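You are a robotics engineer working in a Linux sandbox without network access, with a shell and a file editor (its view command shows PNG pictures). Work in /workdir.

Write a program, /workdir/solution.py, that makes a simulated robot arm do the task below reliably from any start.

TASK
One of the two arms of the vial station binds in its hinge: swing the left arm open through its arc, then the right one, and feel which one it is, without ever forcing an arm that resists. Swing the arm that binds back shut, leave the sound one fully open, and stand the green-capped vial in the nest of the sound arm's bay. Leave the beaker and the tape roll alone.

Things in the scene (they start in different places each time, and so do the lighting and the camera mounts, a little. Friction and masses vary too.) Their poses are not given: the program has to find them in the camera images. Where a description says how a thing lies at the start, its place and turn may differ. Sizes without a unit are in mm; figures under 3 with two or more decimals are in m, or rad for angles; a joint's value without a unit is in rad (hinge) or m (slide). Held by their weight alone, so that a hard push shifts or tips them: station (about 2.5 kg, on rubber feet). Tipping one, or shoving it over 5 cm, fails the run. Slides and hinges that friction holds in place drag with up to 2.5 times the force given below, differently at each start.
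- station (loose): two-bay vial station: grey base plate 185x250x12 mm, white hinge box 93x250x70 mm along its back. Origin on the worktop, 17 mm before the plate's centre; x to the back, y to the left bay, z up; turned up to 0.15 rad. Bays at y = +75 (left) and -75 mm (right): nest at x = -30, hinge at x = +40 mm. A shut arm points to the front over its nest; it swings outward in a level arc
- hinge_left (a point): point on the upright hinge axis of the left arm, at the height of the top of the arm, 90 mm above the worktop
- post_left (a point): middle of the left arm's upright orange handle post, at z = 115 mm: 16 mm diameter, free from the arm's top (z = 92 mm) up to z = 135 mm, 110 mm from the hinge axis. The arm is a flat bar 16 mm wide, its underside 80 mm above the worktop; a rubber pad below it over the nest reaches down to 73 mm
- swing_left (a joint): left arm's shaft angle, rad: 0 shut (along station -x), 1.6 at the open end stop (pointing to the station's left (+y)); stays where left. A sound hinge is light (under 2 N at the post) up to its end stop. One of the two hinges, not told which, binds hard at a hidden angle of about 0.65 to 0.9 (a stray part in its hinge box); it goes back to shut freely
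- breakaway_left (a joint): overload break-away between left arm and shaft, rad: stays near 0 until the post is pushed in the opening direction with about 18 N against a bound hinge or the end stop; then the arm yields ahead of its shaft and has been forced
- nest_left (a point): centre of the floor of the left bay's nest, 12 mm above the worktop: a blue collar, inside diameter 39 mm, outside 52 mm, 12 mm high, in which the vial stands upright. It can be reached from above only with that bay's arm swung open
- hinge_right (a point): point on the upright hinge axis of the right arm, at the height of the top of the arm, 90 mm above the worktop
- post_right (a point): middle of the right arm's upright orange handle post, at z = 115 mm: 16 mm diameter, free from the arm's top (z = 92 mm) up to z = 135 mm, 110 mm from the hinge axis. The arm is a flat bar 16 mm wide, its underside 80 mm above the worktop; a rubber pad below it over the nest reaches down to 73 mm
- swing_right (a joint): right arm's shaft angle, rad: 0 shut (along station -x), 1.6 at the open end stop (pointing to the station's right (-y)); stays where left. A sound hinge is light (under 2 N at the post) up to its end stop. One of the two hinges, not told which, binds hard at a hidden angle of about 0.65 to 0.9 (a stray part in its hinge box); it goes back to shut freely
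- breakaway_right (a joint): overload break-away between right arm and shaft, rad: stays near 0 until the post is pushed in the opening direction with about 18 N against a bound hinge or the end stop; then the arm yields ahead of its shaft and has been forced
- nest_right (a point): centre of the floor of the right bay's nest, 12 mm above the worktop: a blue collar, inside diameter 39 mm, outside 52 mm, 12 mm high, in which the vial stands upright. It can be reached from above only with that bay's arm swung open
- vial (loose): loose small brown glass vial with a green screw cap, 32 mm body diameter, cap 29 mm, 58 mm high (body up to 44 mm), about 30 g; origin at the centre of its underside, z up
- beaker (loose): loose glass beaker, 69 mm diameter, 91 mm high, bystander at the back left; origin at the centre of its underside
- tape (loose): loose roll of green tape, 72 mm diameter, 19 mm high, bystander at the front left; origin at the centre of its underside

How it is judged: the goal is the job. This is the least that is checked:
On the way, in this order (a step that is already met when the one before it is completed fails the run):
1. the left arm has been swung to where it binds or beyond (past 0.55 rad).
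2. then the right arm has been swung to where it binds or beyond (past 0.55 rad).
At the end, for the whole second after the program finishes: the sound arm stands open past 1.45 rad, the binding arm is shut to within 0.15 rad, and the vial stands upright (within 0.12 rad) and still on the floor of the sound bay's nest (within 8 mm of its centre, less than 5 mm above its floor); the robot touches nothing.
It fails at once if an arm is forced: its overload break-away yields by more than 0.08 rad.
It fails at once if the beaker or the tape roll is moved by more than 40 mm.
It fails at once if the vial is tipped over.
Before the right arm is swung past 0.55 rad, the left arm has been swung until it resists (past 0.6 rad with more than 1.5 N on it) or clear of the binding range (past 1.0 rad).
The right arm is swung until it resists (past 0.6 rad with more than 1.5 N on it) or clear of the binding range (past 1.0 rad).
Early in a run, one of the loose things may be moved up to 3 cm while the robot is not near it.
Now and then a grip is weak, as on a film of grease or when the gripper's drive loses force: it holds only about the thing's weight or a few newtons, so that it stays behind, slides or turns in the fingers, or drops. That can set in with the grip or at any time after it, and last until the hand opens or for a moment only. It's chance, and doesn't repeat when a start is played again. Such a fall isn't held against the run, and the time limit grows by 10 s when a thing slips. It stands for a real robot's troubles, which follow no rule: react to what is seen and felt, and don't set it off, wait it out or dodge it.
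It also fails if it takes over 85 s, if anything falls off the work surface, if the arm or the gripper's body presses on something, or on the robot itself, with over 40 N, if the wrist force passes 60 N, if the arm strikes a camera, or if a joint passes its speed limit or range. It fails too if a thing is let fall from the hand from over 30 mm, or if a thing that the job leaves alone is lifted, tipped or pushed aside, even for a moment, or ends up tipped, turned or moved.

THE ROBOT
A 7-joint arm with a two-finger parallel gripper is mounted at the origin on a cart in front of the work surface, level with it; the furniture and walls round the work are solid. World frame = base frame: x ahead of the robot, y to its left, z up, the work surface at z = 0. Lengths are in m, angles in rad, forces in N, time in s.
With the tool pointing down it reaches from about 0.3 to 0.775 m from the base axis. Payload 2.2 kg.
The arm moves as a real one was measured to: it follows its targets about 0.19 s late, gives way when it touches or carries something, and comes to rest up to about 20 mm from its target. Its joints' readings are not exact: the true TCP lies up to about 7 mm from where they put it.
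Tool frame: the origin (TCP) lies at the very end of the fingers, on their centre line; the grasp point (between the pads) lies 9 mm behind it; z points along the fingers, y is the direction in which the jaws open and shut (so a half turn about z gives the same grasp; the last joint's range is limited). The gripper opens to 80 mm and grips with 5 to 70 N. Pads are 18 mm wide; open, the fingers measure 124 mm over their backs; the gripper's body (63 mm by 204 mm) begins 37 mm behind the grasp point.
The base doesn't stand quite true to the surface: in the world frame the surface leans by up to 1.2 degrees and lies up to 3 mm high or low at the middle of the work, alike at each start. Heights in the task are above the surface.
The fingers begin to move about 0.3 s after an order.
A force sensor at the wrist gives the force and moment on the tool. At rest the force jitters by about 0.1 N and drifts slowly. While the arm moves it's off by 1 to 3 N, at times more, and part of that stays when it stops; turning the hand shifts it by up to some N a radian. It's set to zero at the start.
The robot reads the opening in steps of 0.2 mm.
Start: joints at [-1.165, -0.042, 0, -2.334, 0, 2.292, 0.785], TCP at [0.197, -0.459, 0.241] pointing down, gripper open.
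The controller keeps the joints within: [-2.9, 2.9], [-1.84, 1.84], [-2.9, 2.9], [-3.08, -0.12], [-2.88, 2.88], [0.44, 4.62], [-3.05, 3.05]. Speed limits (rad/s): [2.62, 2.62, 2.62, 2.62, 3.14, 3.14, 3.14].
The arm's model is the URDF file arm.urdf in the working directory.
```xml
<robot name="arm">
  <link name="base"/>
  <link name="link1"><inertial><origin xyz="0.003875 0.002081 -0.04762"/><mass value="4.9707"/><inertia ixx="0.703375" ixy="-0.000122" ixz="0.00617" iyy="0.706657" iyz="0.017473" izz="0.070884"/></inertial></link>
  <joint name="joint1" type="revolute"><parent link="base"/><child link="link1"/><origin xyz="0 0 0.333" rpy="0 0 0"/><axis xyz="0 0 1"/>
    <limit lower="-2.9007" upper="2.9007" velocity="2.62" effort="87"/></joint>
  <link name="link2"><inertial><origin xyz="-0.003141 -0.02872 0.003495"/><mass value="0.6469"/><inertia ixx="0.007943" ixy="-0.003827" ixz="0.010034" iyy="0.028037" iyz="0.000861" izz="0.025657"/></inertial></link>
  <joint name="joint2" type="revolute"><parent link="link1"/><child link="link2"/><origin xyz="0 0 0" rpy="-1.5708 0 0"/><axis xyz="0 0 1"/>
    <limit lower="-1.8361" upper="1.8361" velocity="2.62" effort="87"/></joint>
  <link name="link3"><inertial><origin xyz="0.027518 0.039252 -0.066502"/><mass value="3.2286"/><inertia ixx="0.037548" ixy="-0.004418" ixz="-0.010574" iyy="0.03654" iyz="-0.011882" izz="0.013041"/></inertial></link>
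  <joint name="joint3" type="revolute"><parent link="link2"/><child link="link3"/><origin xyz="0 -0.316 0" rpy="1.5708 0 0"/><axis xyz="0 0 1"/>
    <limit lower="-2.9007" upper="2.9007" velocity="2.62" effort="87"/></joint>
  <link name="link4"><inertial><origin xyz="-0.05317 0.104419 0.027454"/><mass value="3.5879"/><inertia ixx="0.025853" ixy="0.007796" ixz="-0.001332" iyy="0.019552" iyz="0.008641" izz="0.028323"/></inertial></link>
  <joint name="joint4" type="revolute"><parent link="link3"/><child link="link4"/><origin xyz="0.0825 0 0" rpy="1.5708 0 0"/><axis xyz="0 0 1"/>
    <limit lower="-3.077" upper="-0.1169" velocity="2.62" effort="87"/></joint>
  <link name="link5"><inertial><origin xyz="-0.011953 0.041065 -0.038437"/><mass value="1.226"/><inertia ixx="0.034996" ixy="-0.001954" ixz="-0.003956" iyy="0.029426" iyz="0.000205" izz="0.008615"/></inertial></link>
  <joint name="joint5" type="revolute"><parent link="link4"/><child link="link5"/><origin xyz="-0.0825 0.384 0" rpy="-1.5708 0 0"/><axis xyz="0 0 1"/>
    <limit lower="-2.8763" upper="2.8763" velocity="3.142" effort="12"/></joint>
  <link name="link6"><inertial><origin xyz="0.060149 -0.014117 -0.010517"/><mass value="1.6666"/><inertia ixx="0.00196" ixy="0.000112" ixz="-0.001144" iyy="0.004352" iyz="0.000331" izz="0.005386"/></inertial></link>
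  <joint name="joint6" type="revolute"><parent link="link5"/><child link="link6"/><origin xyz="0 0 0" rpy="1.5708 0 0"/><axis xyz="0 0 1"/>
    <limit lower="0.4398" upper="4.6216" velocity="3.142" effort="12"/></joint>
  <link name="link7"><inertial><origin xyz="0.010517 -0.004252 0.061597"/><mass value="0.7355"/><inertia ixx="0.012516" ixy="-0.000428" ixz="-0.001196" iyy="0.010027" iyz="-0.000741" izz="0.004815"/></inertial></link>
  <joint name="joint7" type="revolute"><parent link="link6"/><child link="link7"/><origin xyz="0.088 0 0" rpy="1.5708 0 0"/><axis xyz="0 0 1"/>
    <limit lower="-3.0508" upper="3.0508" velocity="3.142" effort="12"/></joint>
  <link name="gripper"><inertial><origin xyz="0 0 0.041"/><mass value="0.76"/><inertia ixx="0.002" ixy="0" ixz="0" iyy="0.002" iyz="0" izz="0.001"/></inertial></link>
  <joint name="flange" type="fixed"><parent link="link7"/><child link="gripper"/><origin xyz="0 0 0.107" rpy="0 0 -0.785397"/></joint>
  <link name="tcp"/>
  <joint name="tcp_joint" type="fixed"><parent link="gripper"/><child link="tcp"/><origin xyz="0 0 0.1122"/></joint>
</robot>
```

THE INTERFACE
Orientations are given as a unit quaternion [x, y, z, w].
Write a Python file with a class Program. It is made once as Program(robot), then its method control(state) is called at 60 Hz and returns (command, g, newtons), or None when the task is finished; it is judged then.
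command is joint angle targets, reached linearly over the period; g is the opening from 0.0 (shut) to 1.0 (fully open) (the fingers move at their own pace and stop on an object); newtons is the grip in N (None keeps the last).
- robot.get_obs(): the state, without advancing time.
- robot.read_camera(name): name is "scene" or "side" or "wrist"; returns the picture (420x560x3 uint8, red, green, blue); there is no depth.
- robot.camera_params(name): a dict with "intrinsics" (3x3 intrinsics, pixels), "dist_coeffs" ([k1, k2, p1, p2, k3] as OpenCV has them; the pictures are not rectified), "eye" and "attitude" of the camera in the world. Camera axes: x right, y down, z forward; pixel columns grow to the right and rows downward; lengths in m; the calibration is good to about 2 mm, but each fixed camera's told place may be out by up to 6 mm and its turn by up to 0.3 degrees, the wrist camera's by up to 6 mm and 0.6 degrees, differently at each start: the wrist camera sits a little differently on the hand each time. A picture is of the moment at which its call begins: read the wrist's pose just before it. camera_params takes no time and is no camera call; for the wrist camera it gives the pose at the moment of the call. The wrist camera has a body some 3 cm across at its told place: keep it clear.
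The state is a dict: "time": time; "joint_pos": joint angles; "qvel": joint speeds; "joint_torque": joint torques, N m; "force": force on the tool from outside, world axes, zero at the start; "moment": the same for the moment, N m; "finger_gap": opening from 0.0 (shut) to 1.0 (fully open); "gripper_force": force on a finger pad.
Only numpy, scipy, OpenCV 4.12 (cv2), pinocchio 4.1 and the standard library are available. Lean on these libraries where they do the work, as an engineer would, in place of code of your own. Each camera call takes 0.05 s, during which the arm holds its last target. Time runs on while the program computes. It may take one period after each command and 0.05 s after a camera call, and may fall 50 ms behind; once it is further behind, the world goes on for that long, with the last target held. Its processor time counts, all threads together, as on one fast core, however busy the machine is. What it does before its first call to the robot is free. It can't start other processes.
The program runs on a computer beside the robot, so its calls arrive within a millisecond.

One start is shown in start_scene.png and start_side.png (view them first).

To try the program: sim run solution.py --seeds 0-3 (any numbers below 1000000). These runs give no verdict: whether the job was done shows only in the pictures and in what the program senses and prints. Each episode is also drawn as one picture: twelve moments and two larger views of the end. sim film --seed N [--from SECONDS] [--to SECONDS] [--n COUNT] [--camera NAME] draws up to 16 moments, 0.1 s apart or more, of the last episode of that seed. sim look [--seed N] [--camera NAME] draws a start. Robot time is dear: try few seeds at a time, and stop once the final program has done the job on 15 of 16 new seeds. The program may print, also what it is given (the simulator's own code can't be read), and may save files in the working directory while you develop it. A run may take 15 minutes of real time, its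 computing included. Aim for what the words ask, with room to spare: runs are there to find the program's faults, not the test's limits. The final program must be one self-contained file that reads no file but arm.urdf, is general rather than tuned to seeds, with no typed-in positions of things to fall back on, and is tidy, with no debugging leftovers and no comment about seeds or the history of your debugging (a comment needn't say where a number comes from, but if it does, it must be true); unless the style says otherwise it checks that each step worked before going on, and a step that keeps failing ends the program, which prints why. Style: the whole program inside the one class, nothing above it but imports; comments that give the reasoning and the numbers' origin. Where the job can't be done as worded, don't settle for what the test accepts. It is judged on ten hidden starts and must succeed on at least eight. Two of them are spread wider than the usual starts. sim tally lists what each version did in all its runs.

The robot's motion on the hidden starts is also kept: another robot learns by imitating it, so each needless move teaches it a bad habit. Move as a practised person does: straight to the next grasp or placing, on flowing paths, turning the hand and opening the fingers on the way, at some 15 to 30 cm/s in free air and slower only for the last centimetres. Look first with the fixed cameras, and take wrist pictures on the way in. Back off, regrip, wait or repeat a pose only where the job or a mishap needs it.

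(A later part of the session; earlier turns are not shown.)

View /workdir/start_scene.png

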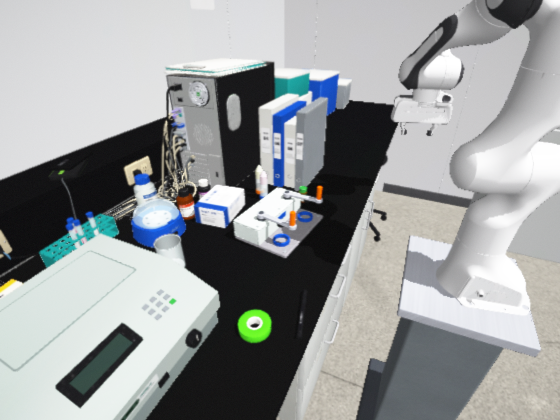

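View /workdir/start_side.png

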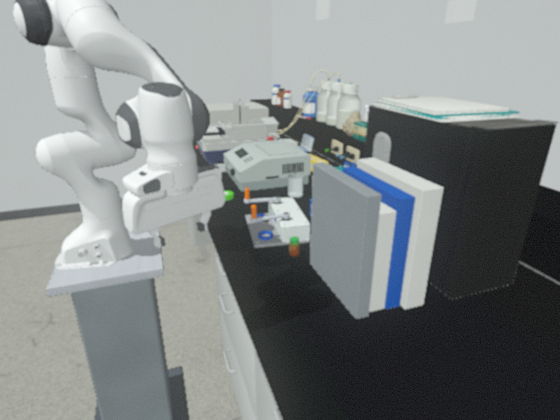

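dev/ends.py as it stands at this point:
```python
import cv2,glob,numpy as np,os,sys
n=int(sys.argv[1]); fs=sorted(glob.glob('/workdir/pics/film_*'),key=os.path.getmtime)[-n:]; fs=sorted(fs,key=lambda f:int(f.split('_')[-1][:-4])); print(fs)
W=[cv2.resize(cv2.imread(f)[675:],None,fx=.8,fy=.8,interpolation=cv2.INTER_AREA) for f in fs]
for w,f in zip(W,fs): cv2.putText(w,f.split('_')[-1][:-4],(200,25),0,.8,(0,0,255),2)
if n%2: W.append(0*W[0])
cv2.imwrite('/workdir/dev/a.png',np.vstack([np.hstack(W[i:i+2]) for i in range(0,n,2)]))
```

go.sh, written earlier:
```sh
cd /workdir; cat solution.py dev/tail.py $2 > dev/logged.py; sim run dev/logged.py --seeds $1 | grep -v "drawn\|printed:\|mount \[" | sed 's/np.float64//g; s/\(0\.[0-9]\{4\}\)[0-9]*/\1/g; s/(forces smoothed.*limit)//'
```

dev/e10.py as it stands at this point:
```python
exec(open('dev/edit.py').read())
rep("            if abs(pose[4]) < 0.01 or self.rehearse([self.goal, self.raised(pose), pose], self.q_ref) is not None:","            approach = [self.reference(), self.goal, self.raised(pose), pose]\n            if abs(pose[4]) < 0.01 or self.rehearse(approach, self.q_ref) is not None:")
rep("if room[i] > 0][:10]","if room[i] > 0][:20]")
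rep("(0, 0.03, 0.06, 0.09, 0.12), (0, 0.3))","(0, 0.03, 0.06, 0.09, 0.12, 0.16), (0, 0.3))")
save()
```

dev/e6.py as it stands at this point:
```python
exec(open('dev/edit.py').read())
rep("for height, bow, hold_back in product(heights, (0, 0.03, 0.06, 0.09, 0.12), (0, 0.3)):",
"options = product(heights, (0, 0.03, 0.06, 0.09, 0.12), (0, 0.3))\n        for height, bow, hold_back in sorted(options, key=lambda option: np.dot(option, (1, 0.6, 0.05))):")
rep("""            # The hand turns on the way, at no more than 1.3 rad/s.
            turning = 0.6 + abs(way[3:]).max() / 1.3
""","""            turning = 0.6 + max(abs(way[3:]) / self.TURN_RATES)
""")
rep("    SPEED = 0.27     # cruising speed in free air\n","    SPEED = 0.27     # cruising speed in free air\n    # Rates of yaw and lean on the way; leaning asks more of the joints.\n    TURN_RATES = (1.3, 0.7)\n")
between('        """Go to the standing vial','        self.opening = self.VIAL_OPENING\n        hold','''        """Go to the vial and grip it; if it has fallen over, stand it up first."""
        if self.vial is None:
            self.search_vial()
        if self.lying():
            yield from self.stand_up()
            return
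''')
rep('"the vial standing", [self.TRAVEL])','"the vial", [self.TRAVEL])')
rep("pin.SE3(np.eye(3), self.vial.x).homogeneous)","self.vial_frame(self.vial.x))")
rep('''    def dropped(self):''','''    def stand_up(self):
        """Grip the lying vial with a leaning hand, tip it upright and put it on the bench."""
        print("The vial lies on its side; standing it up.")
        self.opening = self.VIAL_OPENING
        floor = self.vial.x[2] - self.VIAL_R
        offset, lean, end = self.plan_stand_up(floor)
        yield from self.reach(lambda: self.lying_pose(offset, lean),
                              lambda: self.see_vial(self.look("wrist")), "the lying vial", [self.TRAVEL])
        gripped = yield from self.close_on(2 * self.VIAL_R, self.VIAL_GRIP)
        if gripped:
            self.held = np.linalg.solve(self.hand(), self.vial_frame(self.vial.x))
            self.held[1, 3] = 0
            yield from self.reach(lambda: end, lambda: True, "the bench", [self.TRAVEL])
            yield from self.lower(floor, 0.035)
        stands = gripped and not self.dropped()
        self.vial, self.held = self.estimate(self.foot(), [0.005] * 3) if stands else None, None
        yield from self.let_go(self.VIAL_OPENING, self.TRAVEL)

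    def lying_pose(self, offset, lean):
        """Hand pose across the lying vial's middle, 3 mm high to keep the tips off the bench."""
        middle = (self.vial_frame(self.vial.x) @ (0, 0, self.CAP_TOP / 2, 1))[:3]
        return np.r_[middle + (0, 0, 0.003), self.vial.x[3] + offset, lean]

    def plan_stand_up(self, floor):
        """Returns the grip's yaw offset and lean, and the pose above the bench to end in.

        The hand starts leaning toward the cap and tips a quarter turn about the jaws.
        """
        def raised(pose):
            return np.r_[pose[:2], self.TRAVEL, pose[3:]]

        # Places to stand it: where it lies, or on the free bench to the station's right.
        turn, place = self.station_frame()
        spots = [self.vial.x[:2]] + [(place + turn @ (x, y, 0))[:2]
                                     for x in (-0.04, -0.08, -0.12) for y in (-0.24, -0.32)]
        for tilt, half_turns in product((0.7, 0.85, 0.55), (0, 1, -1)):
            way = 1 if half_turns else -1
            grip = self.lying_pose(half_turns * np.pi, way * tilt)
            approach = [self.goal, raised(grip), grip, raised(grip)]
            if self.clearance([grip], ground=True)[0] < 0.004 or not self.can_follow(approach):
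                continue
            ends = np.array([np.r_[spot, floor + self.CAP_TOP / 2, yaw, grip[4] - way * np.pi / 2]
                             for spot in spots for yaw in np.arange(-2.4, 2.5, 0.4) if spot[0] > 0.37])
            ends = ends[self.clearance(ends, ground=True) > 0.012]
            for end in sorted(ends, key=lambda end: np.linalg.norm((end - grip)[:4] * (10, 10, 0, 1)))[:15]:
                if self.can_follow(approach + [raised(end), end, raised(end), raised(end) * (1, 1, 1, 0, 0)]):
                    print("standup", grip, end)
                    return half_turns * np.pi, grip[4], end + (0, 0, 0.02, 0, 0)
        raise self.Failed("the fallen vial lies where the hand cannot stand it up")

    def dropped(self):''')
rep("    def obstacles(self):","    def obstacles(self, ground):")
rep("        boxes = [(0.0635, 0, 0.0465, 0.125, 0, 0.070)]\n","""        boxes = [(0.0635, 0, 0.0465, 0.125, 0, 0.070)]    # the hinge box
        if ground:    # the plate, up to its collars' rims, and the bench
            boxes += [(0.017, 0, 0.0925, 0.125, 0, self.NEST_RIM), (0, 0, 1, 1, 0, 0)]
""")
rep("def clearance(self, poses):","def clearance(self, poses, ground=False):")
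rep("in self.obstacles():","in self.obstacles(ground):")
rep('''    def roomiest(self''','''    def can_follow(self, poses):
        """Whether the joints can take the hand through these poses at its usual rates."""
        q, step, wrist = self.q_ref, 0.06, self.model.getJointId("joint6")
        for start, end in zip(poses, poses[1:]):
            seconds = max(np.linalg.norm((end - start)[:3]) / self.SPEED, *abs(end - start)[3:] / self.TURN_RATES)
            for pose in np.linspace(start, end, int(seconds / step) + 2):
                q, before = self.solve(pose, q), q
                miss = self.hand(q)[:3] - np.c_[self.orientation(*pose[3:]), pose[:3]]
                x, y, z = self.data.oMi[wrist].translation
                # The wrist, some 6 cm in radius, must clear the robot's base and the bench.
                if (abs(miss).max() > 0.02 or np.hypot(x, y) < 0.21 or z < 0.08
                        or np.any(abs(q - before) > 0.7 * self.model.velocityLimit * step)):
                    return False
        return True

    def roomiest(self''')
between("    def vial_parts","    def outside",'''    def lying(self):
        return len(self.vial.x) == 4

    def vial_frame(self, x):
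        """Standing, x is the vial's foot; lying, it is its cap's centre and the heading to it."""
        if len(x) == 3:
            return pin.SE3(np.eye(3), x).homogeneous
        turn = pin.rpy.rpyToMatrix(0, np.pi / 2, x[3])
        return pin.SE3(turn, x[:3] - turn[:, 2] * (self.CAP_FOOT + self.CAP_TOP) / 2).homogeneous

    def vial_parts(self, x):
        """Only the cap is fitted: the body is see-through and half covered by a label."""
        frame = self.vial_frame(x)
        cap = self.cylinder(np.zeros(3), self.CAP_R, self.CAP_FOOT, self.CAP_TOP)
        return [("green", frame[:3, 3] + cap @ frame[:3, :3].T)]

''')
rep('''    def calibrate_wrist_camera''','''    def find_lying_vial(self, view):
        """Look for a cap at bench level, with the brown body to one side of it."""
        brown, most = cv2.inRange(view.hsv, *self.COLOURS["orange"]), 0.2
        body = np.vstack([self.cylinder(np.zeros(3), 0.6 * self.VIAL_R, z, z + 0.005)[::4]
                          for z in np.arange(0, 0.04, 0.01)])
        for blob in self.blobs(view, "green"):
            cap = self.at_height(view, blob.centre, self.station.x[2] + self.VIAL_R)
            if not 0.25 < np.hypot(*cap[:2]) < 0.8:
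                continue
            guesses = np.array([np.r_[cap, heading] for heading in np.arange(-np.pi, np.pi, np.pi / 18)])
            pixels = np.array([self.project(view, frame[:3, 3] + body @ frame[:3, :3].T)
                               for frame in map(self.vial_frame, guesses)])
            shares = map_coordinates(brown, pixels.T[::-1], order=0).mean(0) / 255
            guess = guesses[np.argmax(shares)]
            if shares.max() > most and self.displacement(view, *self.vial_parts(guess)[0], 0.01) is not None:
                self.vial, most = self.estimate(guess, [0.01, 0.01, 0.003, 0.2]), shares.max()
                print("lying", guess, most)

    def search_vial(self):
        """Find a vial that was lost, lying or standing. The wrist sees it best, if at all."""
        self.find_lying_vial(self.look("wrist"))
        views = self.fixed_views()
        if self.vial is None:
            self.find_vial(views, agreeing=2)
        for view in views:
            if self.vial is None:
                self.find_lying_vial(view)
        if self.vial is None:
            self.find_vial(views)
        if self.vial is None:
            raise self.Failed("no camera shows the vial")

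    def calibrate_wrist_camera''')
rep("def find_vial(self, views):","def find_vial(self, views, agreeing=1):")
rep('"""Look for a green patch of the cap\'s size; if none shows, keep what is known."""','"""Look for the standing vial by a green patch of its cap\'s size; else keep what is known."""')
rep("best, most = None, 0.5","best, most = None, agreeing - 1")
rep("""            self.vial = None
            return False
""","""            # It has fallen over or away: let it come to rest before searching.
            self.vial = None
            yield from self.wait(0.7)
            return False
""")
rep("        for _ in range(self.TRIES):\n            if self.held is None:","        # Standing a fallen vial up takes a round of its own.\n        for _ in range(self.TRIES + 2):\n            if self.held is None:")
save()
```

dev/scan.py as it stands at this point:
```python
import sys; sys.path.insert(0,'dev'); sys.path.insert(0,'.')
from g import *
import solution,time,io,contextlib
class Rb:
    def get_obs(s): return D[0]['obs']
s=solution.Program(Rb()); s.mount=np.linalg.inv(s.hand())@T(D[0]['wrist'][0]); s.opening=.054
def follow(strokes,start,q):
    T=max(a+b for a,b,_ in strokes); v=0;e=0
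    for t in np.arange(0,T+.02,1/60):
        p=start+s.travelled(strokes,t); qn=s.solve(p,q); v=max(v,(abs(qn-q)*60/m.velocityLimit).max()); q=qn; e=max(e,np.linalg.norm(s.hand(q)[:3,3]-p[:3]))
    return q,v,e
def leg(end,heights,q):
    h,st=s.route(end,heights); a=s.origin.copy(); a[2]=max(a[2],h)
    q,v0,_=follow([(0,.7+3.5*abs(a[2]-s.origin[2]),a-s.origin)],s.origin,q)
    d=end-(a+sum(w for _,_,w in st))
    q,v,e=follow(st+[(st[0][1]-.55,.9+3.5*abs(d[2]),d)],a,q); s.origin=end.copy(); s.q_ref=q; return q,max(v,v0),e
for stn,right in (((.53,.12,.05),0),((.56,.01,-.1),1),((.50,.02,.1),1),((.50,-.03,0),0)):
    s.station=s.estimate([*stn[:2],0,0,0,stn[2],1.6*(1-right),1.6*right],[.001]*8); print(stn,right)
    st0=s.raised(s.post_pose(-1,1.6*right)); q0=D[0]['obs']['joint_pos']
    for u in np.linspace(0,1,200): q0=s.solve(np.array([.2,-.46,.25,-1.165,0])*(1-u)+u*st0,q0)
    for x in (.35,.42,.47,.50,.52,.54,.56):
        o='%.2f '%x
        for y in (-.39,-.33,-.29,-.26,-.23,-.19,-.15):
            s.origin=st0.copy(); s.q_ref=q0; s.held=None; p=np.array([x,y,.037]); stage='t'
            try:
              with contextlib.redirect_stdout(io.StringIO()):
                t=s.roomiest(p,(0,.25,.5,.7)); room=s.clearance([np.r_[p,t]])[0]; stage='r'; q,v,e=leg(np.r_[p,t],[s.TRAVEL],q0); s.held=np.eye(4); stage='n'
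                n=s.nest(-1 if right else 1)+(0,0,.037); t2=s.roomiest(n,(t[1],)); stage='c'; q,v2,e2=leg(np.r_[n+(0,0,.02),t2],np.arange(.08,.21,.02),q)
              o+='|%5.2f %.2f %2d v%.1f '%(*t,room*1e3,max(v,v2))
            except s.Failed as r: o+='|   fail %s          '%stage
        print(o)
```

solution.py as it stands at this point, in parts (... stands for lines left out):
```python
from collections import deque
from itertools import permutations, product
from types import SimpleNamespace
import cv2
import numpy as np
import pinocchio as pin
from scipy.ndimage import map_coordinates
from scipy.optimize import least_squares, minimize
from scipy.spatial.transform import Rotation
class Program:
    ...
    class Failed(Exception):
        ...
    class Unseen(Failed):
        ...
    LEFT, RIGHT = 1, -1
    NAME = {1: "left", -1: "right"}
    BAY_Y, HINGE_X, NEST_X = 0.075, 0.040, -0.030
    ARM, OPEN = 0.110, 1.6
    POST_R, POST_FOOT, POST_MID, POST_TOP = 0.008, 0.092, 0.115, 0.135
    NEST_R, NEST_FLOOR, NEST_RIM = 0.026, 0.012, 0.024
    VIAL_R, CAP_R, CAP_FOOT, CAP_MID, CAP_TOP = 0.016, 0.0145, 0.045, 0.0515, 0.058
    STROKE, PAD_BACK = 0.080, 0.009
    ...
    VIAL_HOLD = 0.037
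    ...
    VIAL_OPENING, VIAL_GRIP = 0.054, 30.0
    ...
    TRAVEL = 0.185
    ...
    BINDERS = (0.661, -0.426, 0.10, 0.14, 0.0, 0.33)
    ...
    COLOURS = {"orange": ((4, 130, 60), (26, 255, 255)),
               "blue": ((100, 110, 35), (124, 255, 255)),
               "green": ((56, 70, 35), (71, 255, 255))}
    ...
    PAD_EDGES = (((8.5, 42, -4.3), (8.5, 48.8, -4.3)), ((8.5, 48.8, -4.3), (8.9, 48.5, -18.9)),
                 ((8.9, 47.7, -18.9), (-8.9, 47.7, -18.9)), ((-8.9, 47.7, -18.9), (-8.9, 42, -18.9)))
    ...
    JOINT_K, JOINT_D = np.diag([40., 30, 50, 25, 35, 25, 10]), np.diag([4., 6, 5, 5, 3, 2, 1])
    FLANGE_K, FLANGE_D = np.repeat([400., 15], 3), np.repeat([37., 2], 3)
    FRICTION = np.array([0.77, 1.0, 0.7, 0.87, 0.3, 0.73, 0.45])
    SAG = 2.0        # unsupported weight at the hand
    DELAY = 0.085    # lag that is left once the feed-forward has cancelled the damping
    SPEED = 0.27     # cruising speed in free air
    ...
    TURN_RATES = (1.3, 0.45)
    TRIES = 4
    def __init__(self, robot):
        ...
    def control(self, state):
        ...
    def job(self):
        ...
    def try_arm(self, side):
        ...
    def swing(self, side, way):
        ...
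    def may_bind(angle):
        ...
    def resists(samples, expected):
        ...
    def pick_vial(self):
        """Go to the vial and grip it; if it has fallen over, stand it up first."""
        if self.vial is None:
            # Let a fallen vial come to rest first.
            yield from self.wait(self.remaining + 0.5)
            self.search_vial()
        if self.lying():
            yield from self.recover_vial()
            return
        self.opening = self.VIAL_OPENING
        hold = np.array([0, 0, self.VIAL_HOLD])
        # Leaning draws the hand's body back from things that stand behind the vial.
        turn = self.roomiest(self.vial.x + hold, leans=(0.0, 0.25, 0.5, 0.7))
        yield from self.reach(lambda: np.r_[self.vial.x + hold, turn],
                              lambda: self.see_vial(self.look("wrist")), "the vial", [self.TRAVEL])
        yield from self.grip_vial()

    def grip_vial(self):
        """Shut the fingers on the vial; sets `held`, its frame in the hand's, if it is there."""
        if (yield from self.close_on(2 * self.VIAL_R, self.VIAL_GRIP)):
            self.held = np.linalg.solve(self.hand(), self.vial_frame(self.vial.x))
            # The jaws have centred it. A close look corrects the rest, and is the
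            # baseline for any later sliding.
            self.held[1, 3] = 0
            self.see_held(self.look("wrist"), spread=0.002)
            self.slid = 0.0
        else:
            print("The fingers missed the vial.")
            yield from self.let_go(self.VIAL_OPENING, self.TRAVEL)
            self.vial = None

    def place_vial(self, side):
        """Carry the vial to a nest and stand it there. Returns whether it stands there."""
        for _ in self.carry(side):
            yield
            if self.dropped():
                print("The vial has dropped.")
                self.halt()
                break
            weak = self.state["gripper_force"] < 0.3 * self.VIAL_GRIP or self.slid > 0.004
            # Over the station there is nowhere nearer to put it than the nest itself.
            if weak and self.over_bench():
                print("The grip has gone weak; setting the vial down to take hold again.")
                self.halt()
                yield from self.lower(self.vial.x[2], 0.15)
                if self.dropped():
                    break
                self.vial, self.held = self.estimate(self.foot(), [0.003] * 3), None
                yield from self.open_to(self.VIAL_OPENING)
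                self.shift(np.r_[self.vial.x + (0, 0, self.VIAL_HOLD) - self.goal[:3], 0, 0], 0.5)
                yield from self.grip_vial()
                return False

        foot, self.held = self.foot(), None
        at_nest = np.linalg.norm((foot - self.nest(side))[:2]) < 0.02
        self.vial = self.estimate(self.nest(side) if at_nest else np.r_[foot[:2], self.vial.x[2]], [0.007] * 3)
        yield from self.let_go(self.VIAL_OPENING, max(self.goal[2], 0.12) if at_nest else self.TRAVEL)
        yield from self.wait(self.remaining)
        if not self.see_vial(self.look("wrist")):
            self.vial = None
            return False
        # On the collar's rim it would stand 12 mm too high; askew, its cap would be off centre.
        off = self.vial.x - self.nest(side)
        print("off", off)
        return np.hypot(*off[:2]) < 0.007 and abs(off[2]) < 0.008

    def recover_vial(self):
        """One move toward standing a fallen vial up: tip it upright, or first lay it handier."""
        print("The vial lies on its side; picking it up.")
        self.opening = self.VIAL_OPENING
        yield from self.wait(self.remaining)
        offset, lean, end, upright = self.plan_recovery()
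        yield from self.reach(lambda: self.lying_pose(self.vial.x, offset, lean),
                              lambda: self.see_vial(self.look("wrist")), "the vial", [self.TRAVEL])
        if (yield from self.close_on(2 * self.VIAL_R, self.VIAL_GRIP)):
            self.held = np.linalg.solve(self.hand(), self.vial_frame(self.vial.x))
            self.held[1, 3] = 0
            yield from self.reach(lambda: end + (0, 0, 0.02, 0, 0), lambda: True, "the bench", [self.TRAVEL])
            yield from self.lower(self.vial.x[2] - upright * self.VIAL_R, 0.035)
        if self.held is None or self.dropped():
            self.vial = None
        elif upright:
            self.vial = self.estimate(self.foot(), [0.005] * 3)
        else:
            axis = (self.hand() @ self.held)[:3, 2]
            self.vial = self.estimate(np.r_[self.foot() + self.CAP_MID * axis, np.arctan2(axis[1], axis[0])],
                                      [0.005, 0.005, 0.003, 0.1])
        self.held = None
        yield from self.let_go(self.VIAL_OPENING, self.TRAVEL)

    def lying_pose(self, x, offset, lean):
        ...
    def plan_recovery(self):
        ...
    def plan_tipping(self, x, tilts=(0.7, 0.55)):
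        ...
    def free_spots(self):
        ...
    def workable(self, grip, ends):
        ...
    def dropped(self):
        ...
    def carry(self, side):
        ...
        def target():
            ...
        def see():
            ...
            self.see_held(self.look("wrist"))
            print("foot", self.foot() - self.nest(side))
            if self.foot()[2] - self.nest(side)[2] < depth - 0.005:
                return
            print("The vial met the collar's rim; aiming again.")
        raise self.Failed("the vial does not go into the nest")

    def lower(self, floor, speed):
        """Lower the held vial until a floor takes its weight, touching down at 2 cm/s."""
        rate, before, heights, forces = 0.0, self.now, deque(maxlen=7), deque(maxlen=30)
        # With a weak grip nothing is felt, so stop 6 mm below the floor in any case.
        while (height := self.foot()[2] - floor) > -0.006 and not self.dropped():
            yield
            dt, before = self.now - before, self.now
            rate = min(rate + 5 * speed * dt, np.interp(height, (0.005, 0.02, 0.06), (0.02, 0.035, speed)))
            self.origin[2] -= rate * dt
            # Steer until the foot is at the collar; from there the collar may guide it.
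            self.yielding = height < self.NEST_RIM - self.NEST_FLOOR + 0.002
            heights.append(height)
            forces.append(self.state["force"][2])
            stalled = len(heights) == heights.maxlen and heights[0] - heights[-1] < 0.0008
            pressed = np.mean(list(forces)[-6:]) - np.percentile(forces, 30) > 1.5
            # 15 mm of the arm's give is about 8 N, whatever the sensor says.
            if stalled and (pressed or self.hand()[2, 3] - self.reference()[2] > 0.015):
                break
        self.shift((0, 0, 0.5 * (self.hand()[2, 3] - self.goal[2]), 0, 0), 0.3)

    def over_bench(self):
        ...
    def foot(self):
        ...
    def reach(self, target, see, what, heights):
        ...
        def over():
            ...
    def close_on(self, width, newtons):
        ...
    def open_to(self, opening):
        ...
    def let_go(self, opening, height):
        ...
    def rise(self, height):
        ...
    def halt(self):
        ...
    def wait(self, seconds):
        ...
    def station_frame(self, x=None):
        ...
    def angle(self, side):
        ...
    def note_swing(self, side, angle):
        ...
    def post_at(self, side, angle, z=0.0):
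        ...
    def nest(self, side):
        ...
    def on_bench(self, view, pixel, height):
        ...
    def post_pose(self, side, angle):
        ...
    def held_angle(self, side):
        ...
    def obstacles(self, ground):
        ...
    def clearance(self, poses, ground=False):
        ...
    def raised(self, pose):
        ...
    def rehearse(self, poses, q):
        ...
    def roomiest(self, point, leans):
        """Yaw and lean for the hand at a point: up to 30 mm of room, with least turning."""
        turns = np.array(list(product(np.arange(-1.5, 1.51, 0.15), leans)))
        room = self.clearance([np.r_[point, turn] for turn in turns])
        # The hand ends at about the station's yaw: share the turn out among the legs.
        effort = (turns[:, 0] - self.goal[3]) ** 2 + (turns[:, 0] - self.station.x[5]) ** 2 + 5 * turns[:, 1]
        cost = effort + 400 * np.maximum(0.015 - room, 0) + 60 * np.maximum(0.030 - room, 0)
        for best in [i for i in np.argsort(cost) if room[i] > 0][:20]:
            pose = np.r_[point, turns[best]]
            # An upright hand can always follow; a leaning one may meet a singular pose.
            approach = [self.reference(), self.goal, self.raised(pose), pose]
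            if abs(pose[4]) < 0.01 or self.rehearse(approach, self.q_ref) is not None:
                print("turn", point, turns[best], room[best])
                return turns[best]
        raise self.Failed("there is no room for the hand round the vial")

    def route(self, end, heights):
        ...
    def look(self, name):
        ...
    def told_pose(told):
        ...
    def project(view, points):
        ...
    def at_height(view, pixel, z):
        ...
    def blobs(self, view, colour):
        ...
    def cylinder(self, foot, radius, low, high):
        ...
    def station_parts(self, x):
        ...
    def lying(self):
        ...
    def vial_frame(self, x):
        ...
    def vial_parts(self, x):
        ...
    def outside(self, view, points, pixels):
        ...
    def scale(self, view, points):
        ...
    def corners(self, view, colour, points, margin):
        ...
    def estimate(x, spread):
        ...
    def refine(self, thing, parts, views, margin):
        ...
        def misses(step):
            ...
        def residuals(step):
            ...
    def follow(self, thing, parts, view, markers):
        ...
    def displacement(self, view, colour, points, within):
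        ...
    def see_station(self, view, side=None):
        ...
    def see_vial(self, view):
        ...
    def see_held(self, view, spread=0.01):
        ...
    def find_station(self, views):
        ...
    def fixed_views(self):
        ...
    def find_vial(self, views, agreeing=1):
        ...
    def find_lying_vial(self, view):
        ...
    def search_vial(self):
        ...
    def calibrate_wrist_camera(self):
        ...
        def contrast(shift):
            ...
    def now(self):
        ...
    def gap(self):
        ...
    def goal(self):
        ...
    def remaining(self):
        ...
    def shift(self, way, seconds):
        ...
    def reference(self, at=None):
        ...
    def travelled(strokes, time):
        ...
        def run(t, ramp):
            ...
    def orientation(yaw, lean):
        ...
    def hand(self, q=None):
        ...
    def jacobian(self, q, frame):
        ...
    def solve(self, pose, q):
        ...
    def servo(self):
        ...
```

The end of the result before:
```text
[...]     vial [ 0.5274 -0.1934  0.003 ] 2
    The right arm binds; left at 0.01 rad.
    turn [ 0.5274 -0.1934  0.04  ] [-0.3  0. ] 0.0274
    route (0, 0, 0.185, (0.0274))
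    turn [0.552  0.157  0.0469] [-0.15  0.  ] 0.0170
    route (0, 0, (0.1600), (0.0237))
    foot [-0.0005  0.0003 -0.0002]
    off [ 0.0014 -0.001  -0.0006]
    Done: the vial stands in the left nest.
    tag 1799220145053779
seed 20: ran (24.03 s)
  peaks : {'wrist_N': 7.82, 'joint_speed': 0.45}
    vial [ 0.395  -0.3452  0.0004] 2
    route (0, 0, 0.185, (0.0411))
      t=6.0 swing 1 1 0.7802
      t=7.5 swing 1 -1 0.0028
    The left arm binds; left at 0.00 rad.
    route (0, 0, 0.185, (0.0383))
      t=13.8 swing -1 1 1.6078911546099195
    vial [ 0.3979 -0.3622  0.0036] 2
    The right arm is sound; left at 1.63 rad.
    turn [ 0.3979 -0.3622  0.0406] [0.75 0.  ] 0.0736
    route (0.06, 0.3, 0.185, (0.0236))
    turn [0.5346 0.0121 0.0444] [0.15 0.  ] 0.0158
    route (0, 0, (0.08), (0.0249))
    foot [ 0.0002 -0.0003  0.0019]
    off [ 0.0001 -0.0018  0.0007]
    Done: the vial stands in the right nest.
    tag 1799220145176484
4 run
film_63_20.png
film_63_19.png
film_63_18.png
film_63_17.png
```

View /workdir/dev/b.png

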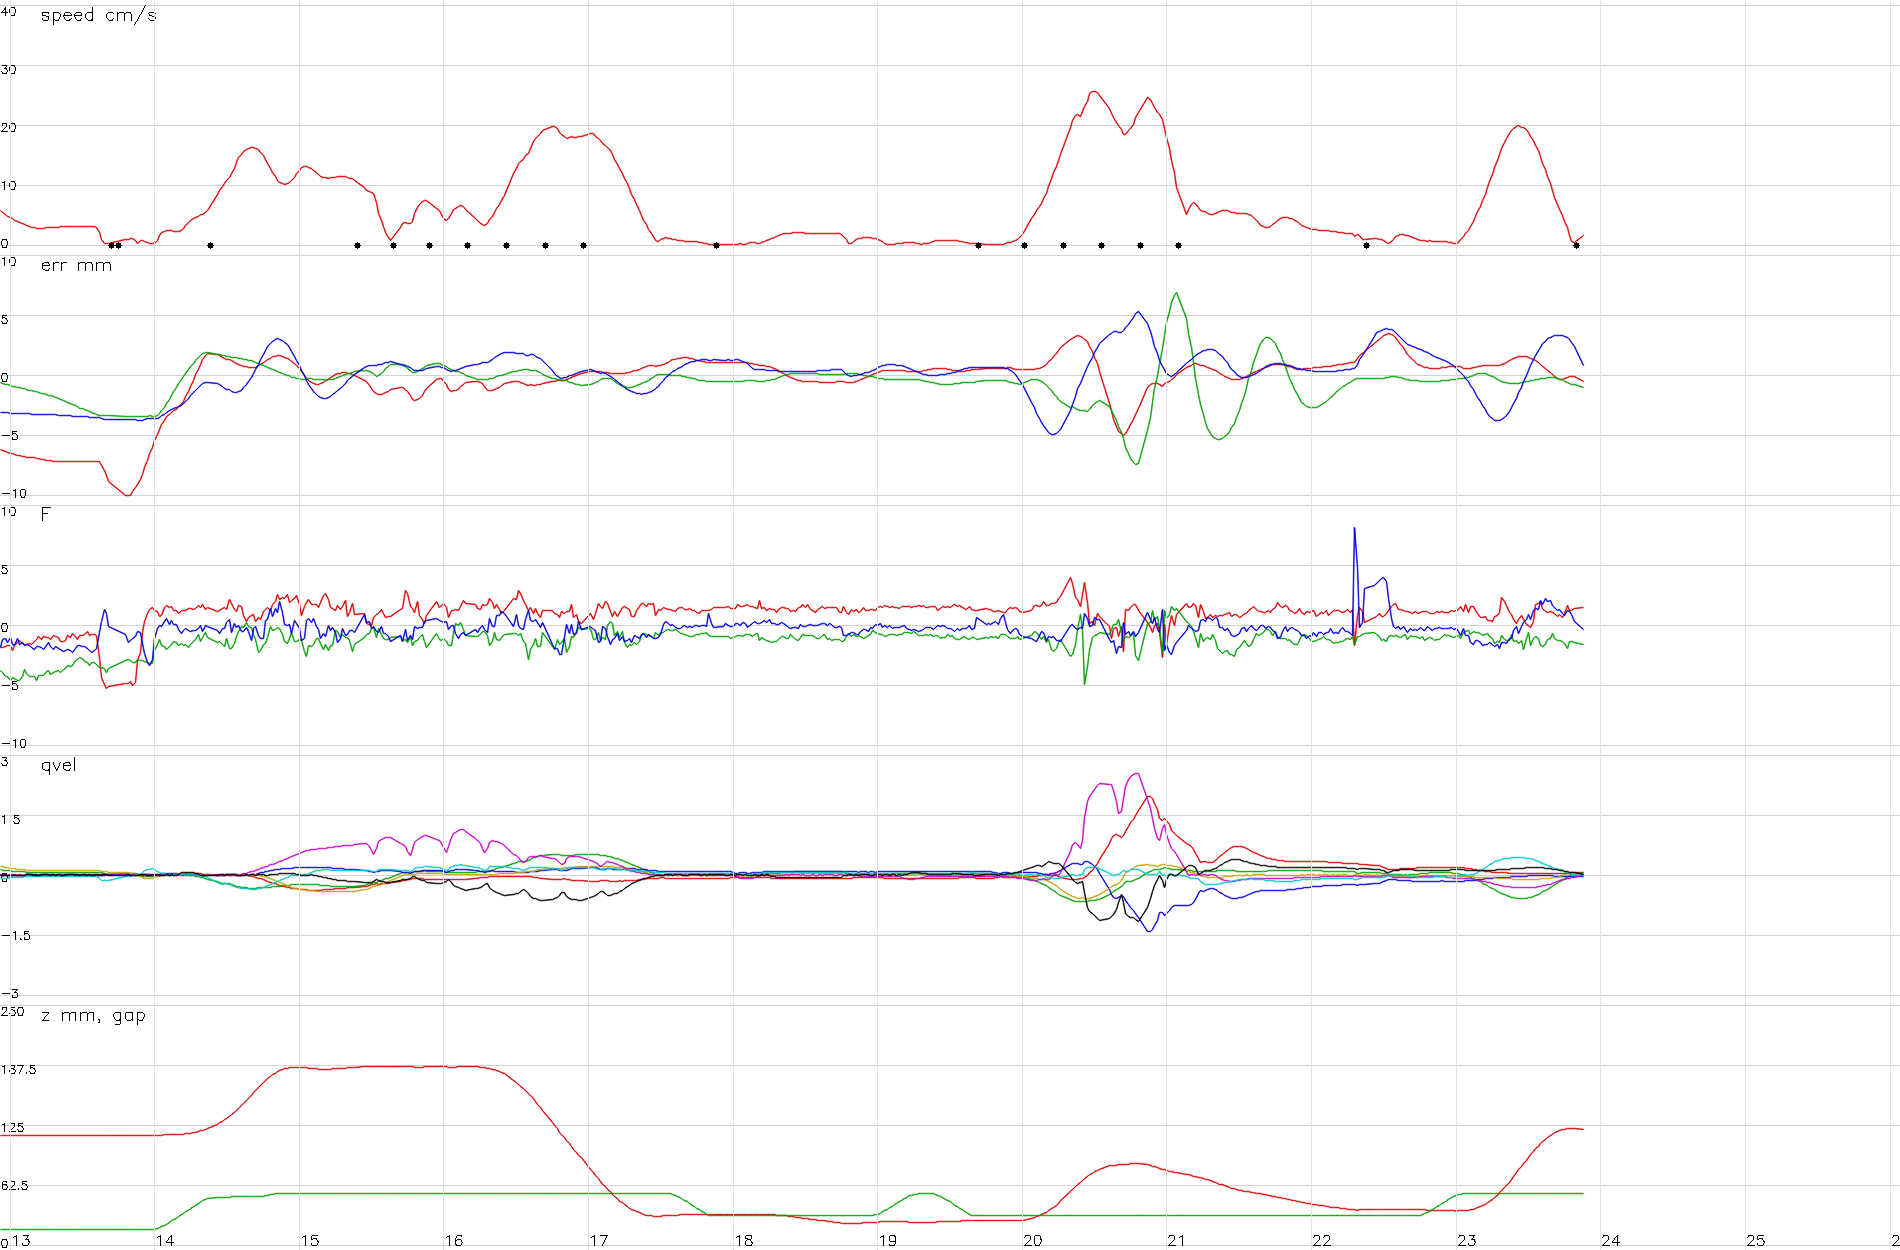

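```bash
cd /workdir; cat > dev/e11.py <<'E'
exec(open('dev/edit.py').read())
rep('''        # Leaning draws the hand's body back from things that stand behind the vial.
        turn = self.roomiest(self.vial.x + hold, leans=(0.0, 0.25, 0.5, 0.7))''','''        # Leaning draws the hand's body back from things that stand close to the vial.
        turn = self.roomiest(self.vial.x + hold, leans=(0.0, 0.25, -0.25, 0.45, -0.45))''')
between("        turns = np.array(list(product(np.arange(-1.5","        for best in",'''        # Half a turn round, the camera is on the robot's side, away from the binders.
        turns = np.array(list(product(np.arange(-1.5, 3.2, 0.15), leans)))
        room = self.clearance([np.r_[point, turn] for turn in turns])
        # At a nest the hand lies along the hinge box, either way round; sharing the turn
        # out among the legs keeps it slow. A big lean is a last resort: it strains the wrist.
        askew = (turns[:, 0] - self.station.x[5] + np.pi / 2) % np.pi - np.pi / 2
        effort = 0.5 * (turns[:, 0] - self.goal[3]) ** 2 + 0.5 * askew ** 2 + 25 * turns[:, 1] ** 2
        cost = effort + 500 * np.maximum(0.015 - room, 0) + 60 * np.maximum(0.030 - room, 0)
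''')
rep('''            # An upright hand can always follow; a leaning one may meet a singular pose.
''','''            # A leaning hand may meet a singular pose, one turned far the last joint's limit.
''')
rep("if abs(pose[4]) < 0.01 or self.rehearse(","if (pose[4] == 0 and pose[3] < 2.5) or self.rehearse(")
rep("yield from self.lower(self.vial.x[2], 0.15)\n","floor = self.vial.x[2]\n                yield from self.lower(floor, 0.15, beyond=0.001)\n")
rep("self.vial, self.held = self.estimate(self.foot(), [0.003] * 3), None","self.vial, self.held = self.estimate(np.r_[self.foot()[:2], floor], [0.003] * 3), None")
rep("def lower(self, floor, speed):","def lower(self, floor, speed, beyond=0.006):")
rep("so stop 6 mm below the floor in any case.","so stop a little beyond the floor in any case.")
rep("- floor) > -0.006 and","- floor) > -beyond and")
rep("            self.held[1, 3] = 0\n            self.see_held(self.look(\"wrist\"), spread=0.002)\n","            self.held[1, 3] = 0\n            self.see_held(self.look(\"wrist\"), spread=0.002)\n            self.vial.x = self.foot()\n")
save()
E
python3 dev/e11.py; sed -i 's/(0,.25,.5,.7)/(0,.25,-.25,.45,-.45)/; s/%5.2f %.2f %2d v%.1f /%5.2f %5.2f %3d v%.1f n%4.1f/; s/max(v,v2))/max(v,v2),t2[0])/; s/fail %s          /fail %s                   /' dev/scan.py; OMP_NUM_THREADS=1 python3 dev/scan.py
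```

```text
(0.53, 0.12, 0.05) 0
0.35 | 0.15  0.00 110 v0.2 n 0.1| 0.15  0.00 110 v0.2 n 0.1| 0.15  0.00 110 v0.3 n 0.1| 0.15  0.00 114 v0.3 n 0.1| 0.15  0.00 124 v0.3 n 0.1| 0.15  0.00 143 v0.3 n 0.1| 0.15  0.00 113 v0.3 n 0.1
0.42 | 0.15  0.00  40 v0.2 n 0.1| 0.15  0.00  40 v0.2 n 0.1| 0.15  0.00  40 v0.2 n 0.1| 0.15  0.00  48 v0.3 n 0.1| 0.15  0.00  67 v0.3 n 0.1| 0.15  0.00  95 v0.3 n 0.1| 0.15  0.00  75 v0.3 n 0.1
0.47 | 0.60  0.25  20 v0.4 n 0.1|-0.60  0.25  28 v0.2 n-0.0|-0.75  0.00  17 v0.2 n-0.0| 0.30  0.00  26 v0.2 n 0.1| 0.15  0.00  44 v0.2 n 0.1| 0.15  0.00  45 v0.2 n 0.1| 0.15  0.00  62 v0.3 n 0.1
0.50 | 2.85 -0.25  14 v0.6 n 3.1| 2.85 -0.25  26 v0.7 n 3.1| 2.55 -0.25  29 v0.6 n 3.1| 0.15  0.00  13 v0.2 n 0.1|-0.00  0.00  29 v0.2 n-0.0|-0.00  0.00  29 v0.2 n-0.0| 0.15  0.00  43 v0.3 n 0.1
0.52 |   fail t                   | 3.00 -0.25  14 v0.7 n 3.1| 2.70 -0.25  16 v0.6 n 3.1| 2.25 -0.25  26 v0.5 n 3.1|-0.15  0.00  17 v0.2 n-0.0|-0.30  0.00  35 v0.2 n-0.0| 0.15  0.00  37 v0.2 n 0.1
0.54 |   fail t                   |   fail t                   | 2.85 -0.25   0 v0.6 n 3.1| 2.10 -0.25  13 v0.5 n 3.1|-0.30  0.25  14 v0.2 n-0.0|-0.45  0.00  28 v0.2 n-0.0| 0.15  0.00  32 v0.2 n 0.1
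0.56 |   fail t                   |   fail t                   |   fail t                   | 1.80 -0.45  16 v0.4 n 3.0| 1.50 -0.25  29 v0.4 n 3.1| 1.20  0.00  31 v0.4 n 0.1| 0.15  0.00  31 v0.2 n 0.1
(0.56, 0.01, -0.1) 1
0.35 | 2.25  0.00 114 v0.3 n 3.0| 2.25  0.00 114 v0.4 n 3.0| 2.25  0.00 120 v0.4 n 3.0| 2.25  0.00 126 v0.4 n 3.0| 2.25  0.00 124 v0.4 n 3.0| 2.25  0.00 123 v0.3 n 3.0| 2.25  0.00 119 v0.4 n 3.0
0.42 | 2.25  0.00  44 v0.3 n 3.0| 2.25  0.00  44 v0.4 n 3.0| 2.25  0.00  56 v0.4 n 3.0| 2.25  0.00  59 v0.4 n 3.0| 2.25  0.00  54 v0.4 n 3.0| 2.25  0.00  57 v0.4 n 3.0| 2.25  0.00  50 v0.4 n 3.0
0.47 | 2.85  0.00  33 v0.5 n 3.0| 2.70  0.00  31 v0.5 n 3.0| 2.40  0.00  32 v0.5 n 3.0| 2.70  0.00  31 v0.5 n 3.0| 2.70  0.00  33 v0.5 n 3.0| 2.85  0.00  39 v0.4 n 3.0| 2.70  0.00  31 v0.4 n 3.0
0.50 | 2.85 -0.25  14 v0.5 n 3.0| 2.85  0.00  11 v0.5 n 3.0| 2.55 -0.25  17 v0.5 n 3.0| 3.00  0.00  16 v0.5 n 3.0| 3.00  0.00  29 v0.5 n 3.0| 3.15  0.00  28 v0.4 n 3.0| 3.00  0.00  27 v0.4 n 3.0
0.52 |   fail t                   | 3.00 -0.25  14 v0.6 n 3.0| 3.00 -0.25  18 v0.6 n 3.0| 3.00 -0.25  19 v0.6 n 3.0| 3.00 -0.25  21 v0.6 n 3.0| 3.00 -0.25  19 v0.5 n 3.0| 3.15  0.00  16 v0.4 n 3.0
0.54 |   fail t                   |   fail t                   | 2.85 -0.25   0 v0.6 n 3.0| 1.65 -0.25   8 v0.4 n 3.0| 1.50  0.00   7 v0.3 n 3.0| 3.00 -0.25   4 v0.5 n 3.0| 3.15 -0.25  10 v0.5 n 3.1
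0.56 |   fail t                   |   fail t                   |   fail t                   | 1.95 -0.25   5 v0.4 n 3.0| 1.65  0.00   1 v0.4 n 3.0|   fail t                   |   fail t                   
(0.5, 0.02, 0.1) 1
0.35 | 0.90  0.00 114 v0.4 n 0.1| 0.90  0.00 114 v0.4 n 0.1| 0.90  0.00 114 v0.4 n 0.1| 0.90  0.00 114 v0.5 n 0.1| 0.90  0.00 115 v0.5 n 0.1| 0.90  0.00 116 v0.5 n 0.1| 0.90  0.00 104 v0.6 n 0.1
0.42 | 0.90  0.00  44 v0.5 n 0.1| 0.90  0.00  44 v0.4 n 0.1| 0.90  0.00  44 v0.4 n 0.1| 0.90  0.00  44 v0.5 n 0.1| 0.90  0.00  46 v0.5 n 0.1| 0.90  0.00  54 v0.6 n 0.1| 0.90  0.00  36 v0.5 n 0.1
0.47 | 2.85  0.00  33 v0.5 n 3.1| 2.70  0.00  31 v0.6 n 3.1| 2.40  0.00  32 v0.6 n 3.1| 0.30  0.00  26 v0.4 n 0.1| 0.15  0.00  37 v0.4 n 0.1| 1.05  0.00  19 v0.5 n 0.1| 3.15  0.00  26 v0.4 n 3.1
0.50 | 2.85 -0.25  14 v0.6 n 3.1| 2.85  0.00  11 v0.5 n 3.1| 2.55 -0.25  21 v0.5 n 3.1| 1.95  0.00  14 v0.4 n 3.1| 1.50  0.00  17 v0.5 n 0.1| 1.20  0.25   9 v0.6 n 0.3| 3.15 -0.25  13 v0.6 n 3.1
0.52 |   fail t                   | 3.00 -0.25  14 v0.6 n 3.1| 2.85 -0.25  16 v0.6 n 3.1| 1.95 -0.25  15 v0.5 n 3.1| 1.65  0.00  13 v0.3 n 3.1| 0.75  0.00   0 v0.4 n 0.1|   fail t                   
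0.54 |   fail t                   |   fail t                   | 3.00 -0.25   1 v0.6 n 3.1| 1.95 -0.25  12 v0.5 n 3.1| 1.95  0.00   8 v0.4 n 3.1|   fail t                   |   fail t                   
0.56 |   fail t                   |   fail t                   |   fail t                   | 2.10 -0.25   3 v0.4 n 3.1| 2.10  0.00   6 v0.4 n 3.1|   fail t                   |   fail t                   
(0.5, -0.03, 0) 0
0.35 | 0.15  0.00 110 v0.2 n-0.0| 0.15  0.00 110 v0.2 n-0.0| 0.15  0.00  85 v0.2 n-0.0| 0.15  0.00  63 v0.3 n-0.0| 0.15  0.00  49 v0.3 n-0.0| 0.15  0.00  43 v0.2 n-0.0|-0.00  0.00  24 v0.3 n-0.0
0.42 | 0.15  0.00  40 v0.2 n-0.0| 0.15  0.00  40 v0.2 n-0.0| 0.15  0.00  40 v0.2 n-0.0| 0.15  0.00  36 v0.2 n-0.0| 0.75  0.00  41 v0.4 n-0.0| 0.75  0.00  14 v0.4 n-0.0| 0.90  0.25   4 v0.6 n 0.3
0.47 | 0.60  0.25  20 v0.6 n-0.0|-0.60  0.25  28 v0.3 n-0.0|-0.75  0.00  17 v0.3 n-0.0| 0.30  0.00  26 v0.3 n-0.0| 0.60  0.25  19 v0.6 n-0.0| 1.20  0.25  25 v0.7 n 0.4| 1.20  0.45   0 v0.6 n 0.6
0.50 | 2.85 -0.25  14 v0.6 n 3.1| 2.85 -0.25  26 v0.6 n 3.1| 2.55 -0.25  29 v0.5 n 3.1| 2.10  0.00  16 v0.5 n 3.1| 1.80  0.00  22 v0.5 n 3.1| 1.20  0.25  19 v0.7 n 0.4|   fail t                   
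0.52 |   fail t                   | 3.00 -0.25  14 v0.6 n 3.1| 2.70 -0.25  16 v0.6 n 3.1| 1.95 -0.25  19 v0.4 n 3.1| 1.50  0.00  17 v0.5 n 0.3| 1.20  0.25  18 v0.7 n 0.3|   fail t                   
0.54 |   fail t                   |   fail t                   | 2.85 -0.25   0 v0.6 n 3.1| 2.10 -0.25  13 v0.4 n 3.1| 1.50  0.00   9 v0.5 n 0.3| 1.50  0.00   8 v0.6 n 0.3|   fail t                   
0.56 |   fail t                   |   fail t                   |   fail t                   | 1.80 -0.25   6 v0.4 n 3.0| 1.35 -0.25  10 v0.4 n 3.0| 1.50  0.00   7 v0.6 n 0.3|   fail t
```

```bash
cd /workdir; cat > dev/e12.py <<'E'
exec(open('dev/edit.py').read())
rep("leans=(0.0, 0.25, -0.25, 0.45, -0.45)","leans=(0.0, 0.25, -0.25, 0.45, -0.45, 0.7)")
rep("        cost = effort + 500","        effort += turns[:, 0] > np.pi / 2\n        cost = effort + 500")
rep("        # Half a turn round, the camera is on the robot's side, away from the binders.\n","        # Half a turn round is second choice; it puts the camera on the side away from the binders.\n")
save()
E
python3 dev/e12.py; (bash dev/go.sh 17-18; bash dev/go.sh 3;bash dev/go.sh 14 )| grep -v "station \[\|swing"; python3 dev/ends.py 4
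```

View /workdir/dev/a.png

```text
seed 17: ran (25.74 s, 0.06 s of it while the program computed)
  peaks : {'wrist_N': 7.28, 'joint_speed': 0.66}
    vial [ 0.5179 -0.2704 -0.001 ] 2
    route (0, 0, 0.185, (0.0421))
    The left arm is sound; left at 1.64 rad.
    route (0, 0, 0.185, (0.0398))
    vial [ 0.5164 -0.2901  0.0063] 1
    The right arm binds; left at 0.00 rad.
    turn [ 0.5164 -0.2901  0.0433] [ 2.55 -0.25] 0.0152
    route (0, 0, 0.185, (0.0152))
    held True [-0.0019  0.0011  0.0007]
    turn [0.4906 0.1171 0.0458] [ 3.   -0.25] 0.0312
    route (0, 0, (0.1600), (0.0118))
    foot [ 0.0008  0.0008 -0.0009]
    off [ 0.0038  0.0004 -0.0016]
    Done: the vial stands in the left nest.
    tag 1799220368319972
seed 18: ran (22.95 s)
  peaks : {'wrist_N': 7.06, 'joint_speed': 0.67}
    vial [ 0.5163 -0.1747  0.0016] 1
    route (0, 0, 0.185, (0.0392))
    The left arm binds; left at -0.00 rad.
    route (0, 0, 0.185, (0.0371))
    vial [ 0.5182 -0.1652  0.0025] 2
    The right arm is sound; left at 1.64 rad.
    turn [ 0.5182 -0.1652  0.0395] [ 3.15 -0.25] 0.0146
    route (0, 0, 0.185, (0.0326))
    turn [ 0.5054 -0.0277  0.0451] [ 3.   -0.25] 0.0312
    route (0, 0, (0.08), (0.0099))
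    foot [ 0.0008  0.     -0.0015]
    off [ 0.0017 -0.0011 -0.0012]
    Done: the vial stands in the right nest.
    tag 1799220368378452
2 run
seed 3: ran (23.38 s, 0.05 s of it while the program computed)
  peaks : {'wrist_N': 7.75, 'joint_speed': 0.44}
    vial [ 0.5207 -0.2467 -0.0017] 2
    route (0, 0, 0.185, (0.0431))
    The left arm binds; left at -0.00 rad.
    route (0, 0, 0.185, (0.0388))
    vial [ 0.5399 -0.2498  0.0033] 2
    The right arm is sound; left at 1.64 rad.
    turn [ 0.5399 -0.2498  0.0403] [ 2.25 -0.25] 0.0223
    route (0, 0, 0.185, (0.0223))
    held True [-0.0005  0.001  -0.    ]
    turn [0.5155 0.0447 0.0439] [ 3.   -0.25] 0.0285
    route (0.06, 0, (0.08), (0.0158))
    foot [-0.0006 -0.0003  0.0015]
    off [ 0.0025 -0.001   0.0006]
    Done: the vial stands in the right nest.
    tag 1799220448595266
1 run
seed 14: ran (24.3 s)
  peaks : {'wrist_N': 5.49, 'joint_speed': 0.59}
    vial None 0
    route (0, 0, 0.185, (0.0436))
    The left arm is sound; left at 1.65 rad.
    route (0, 0, 0.185, (0.0388))
    vial [ 0.5684 -0.2074  0.0007] 1
    The right arm binds; left at -0.00 rad.
    turn [ 0.5684 -0.2074  0.0377] [1.35 0.  ] 0.0267
    route (0, 0, 0.185, (0.0267))
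    held True [0.0001 0.0013 0.0001]
    turn [0.5318 0.071  0.0465] [0.3 0. ] 0.0159
    route (0, 0, (0.1800), (0.0220))
    foot [-0.0002  0.0002 -0.0009]
    off [ 0.0006 -0.0008 -0.002 ]
    Done: the vial stands in the left nest.
    tag 1799220529850951
1 run
['/workdir/pics/film_66_3.png', '/workdir/pics/film_67_14.png', '/workdir/pics/film_65_17.png', '/workdir/pics/film_65_18.png']
```

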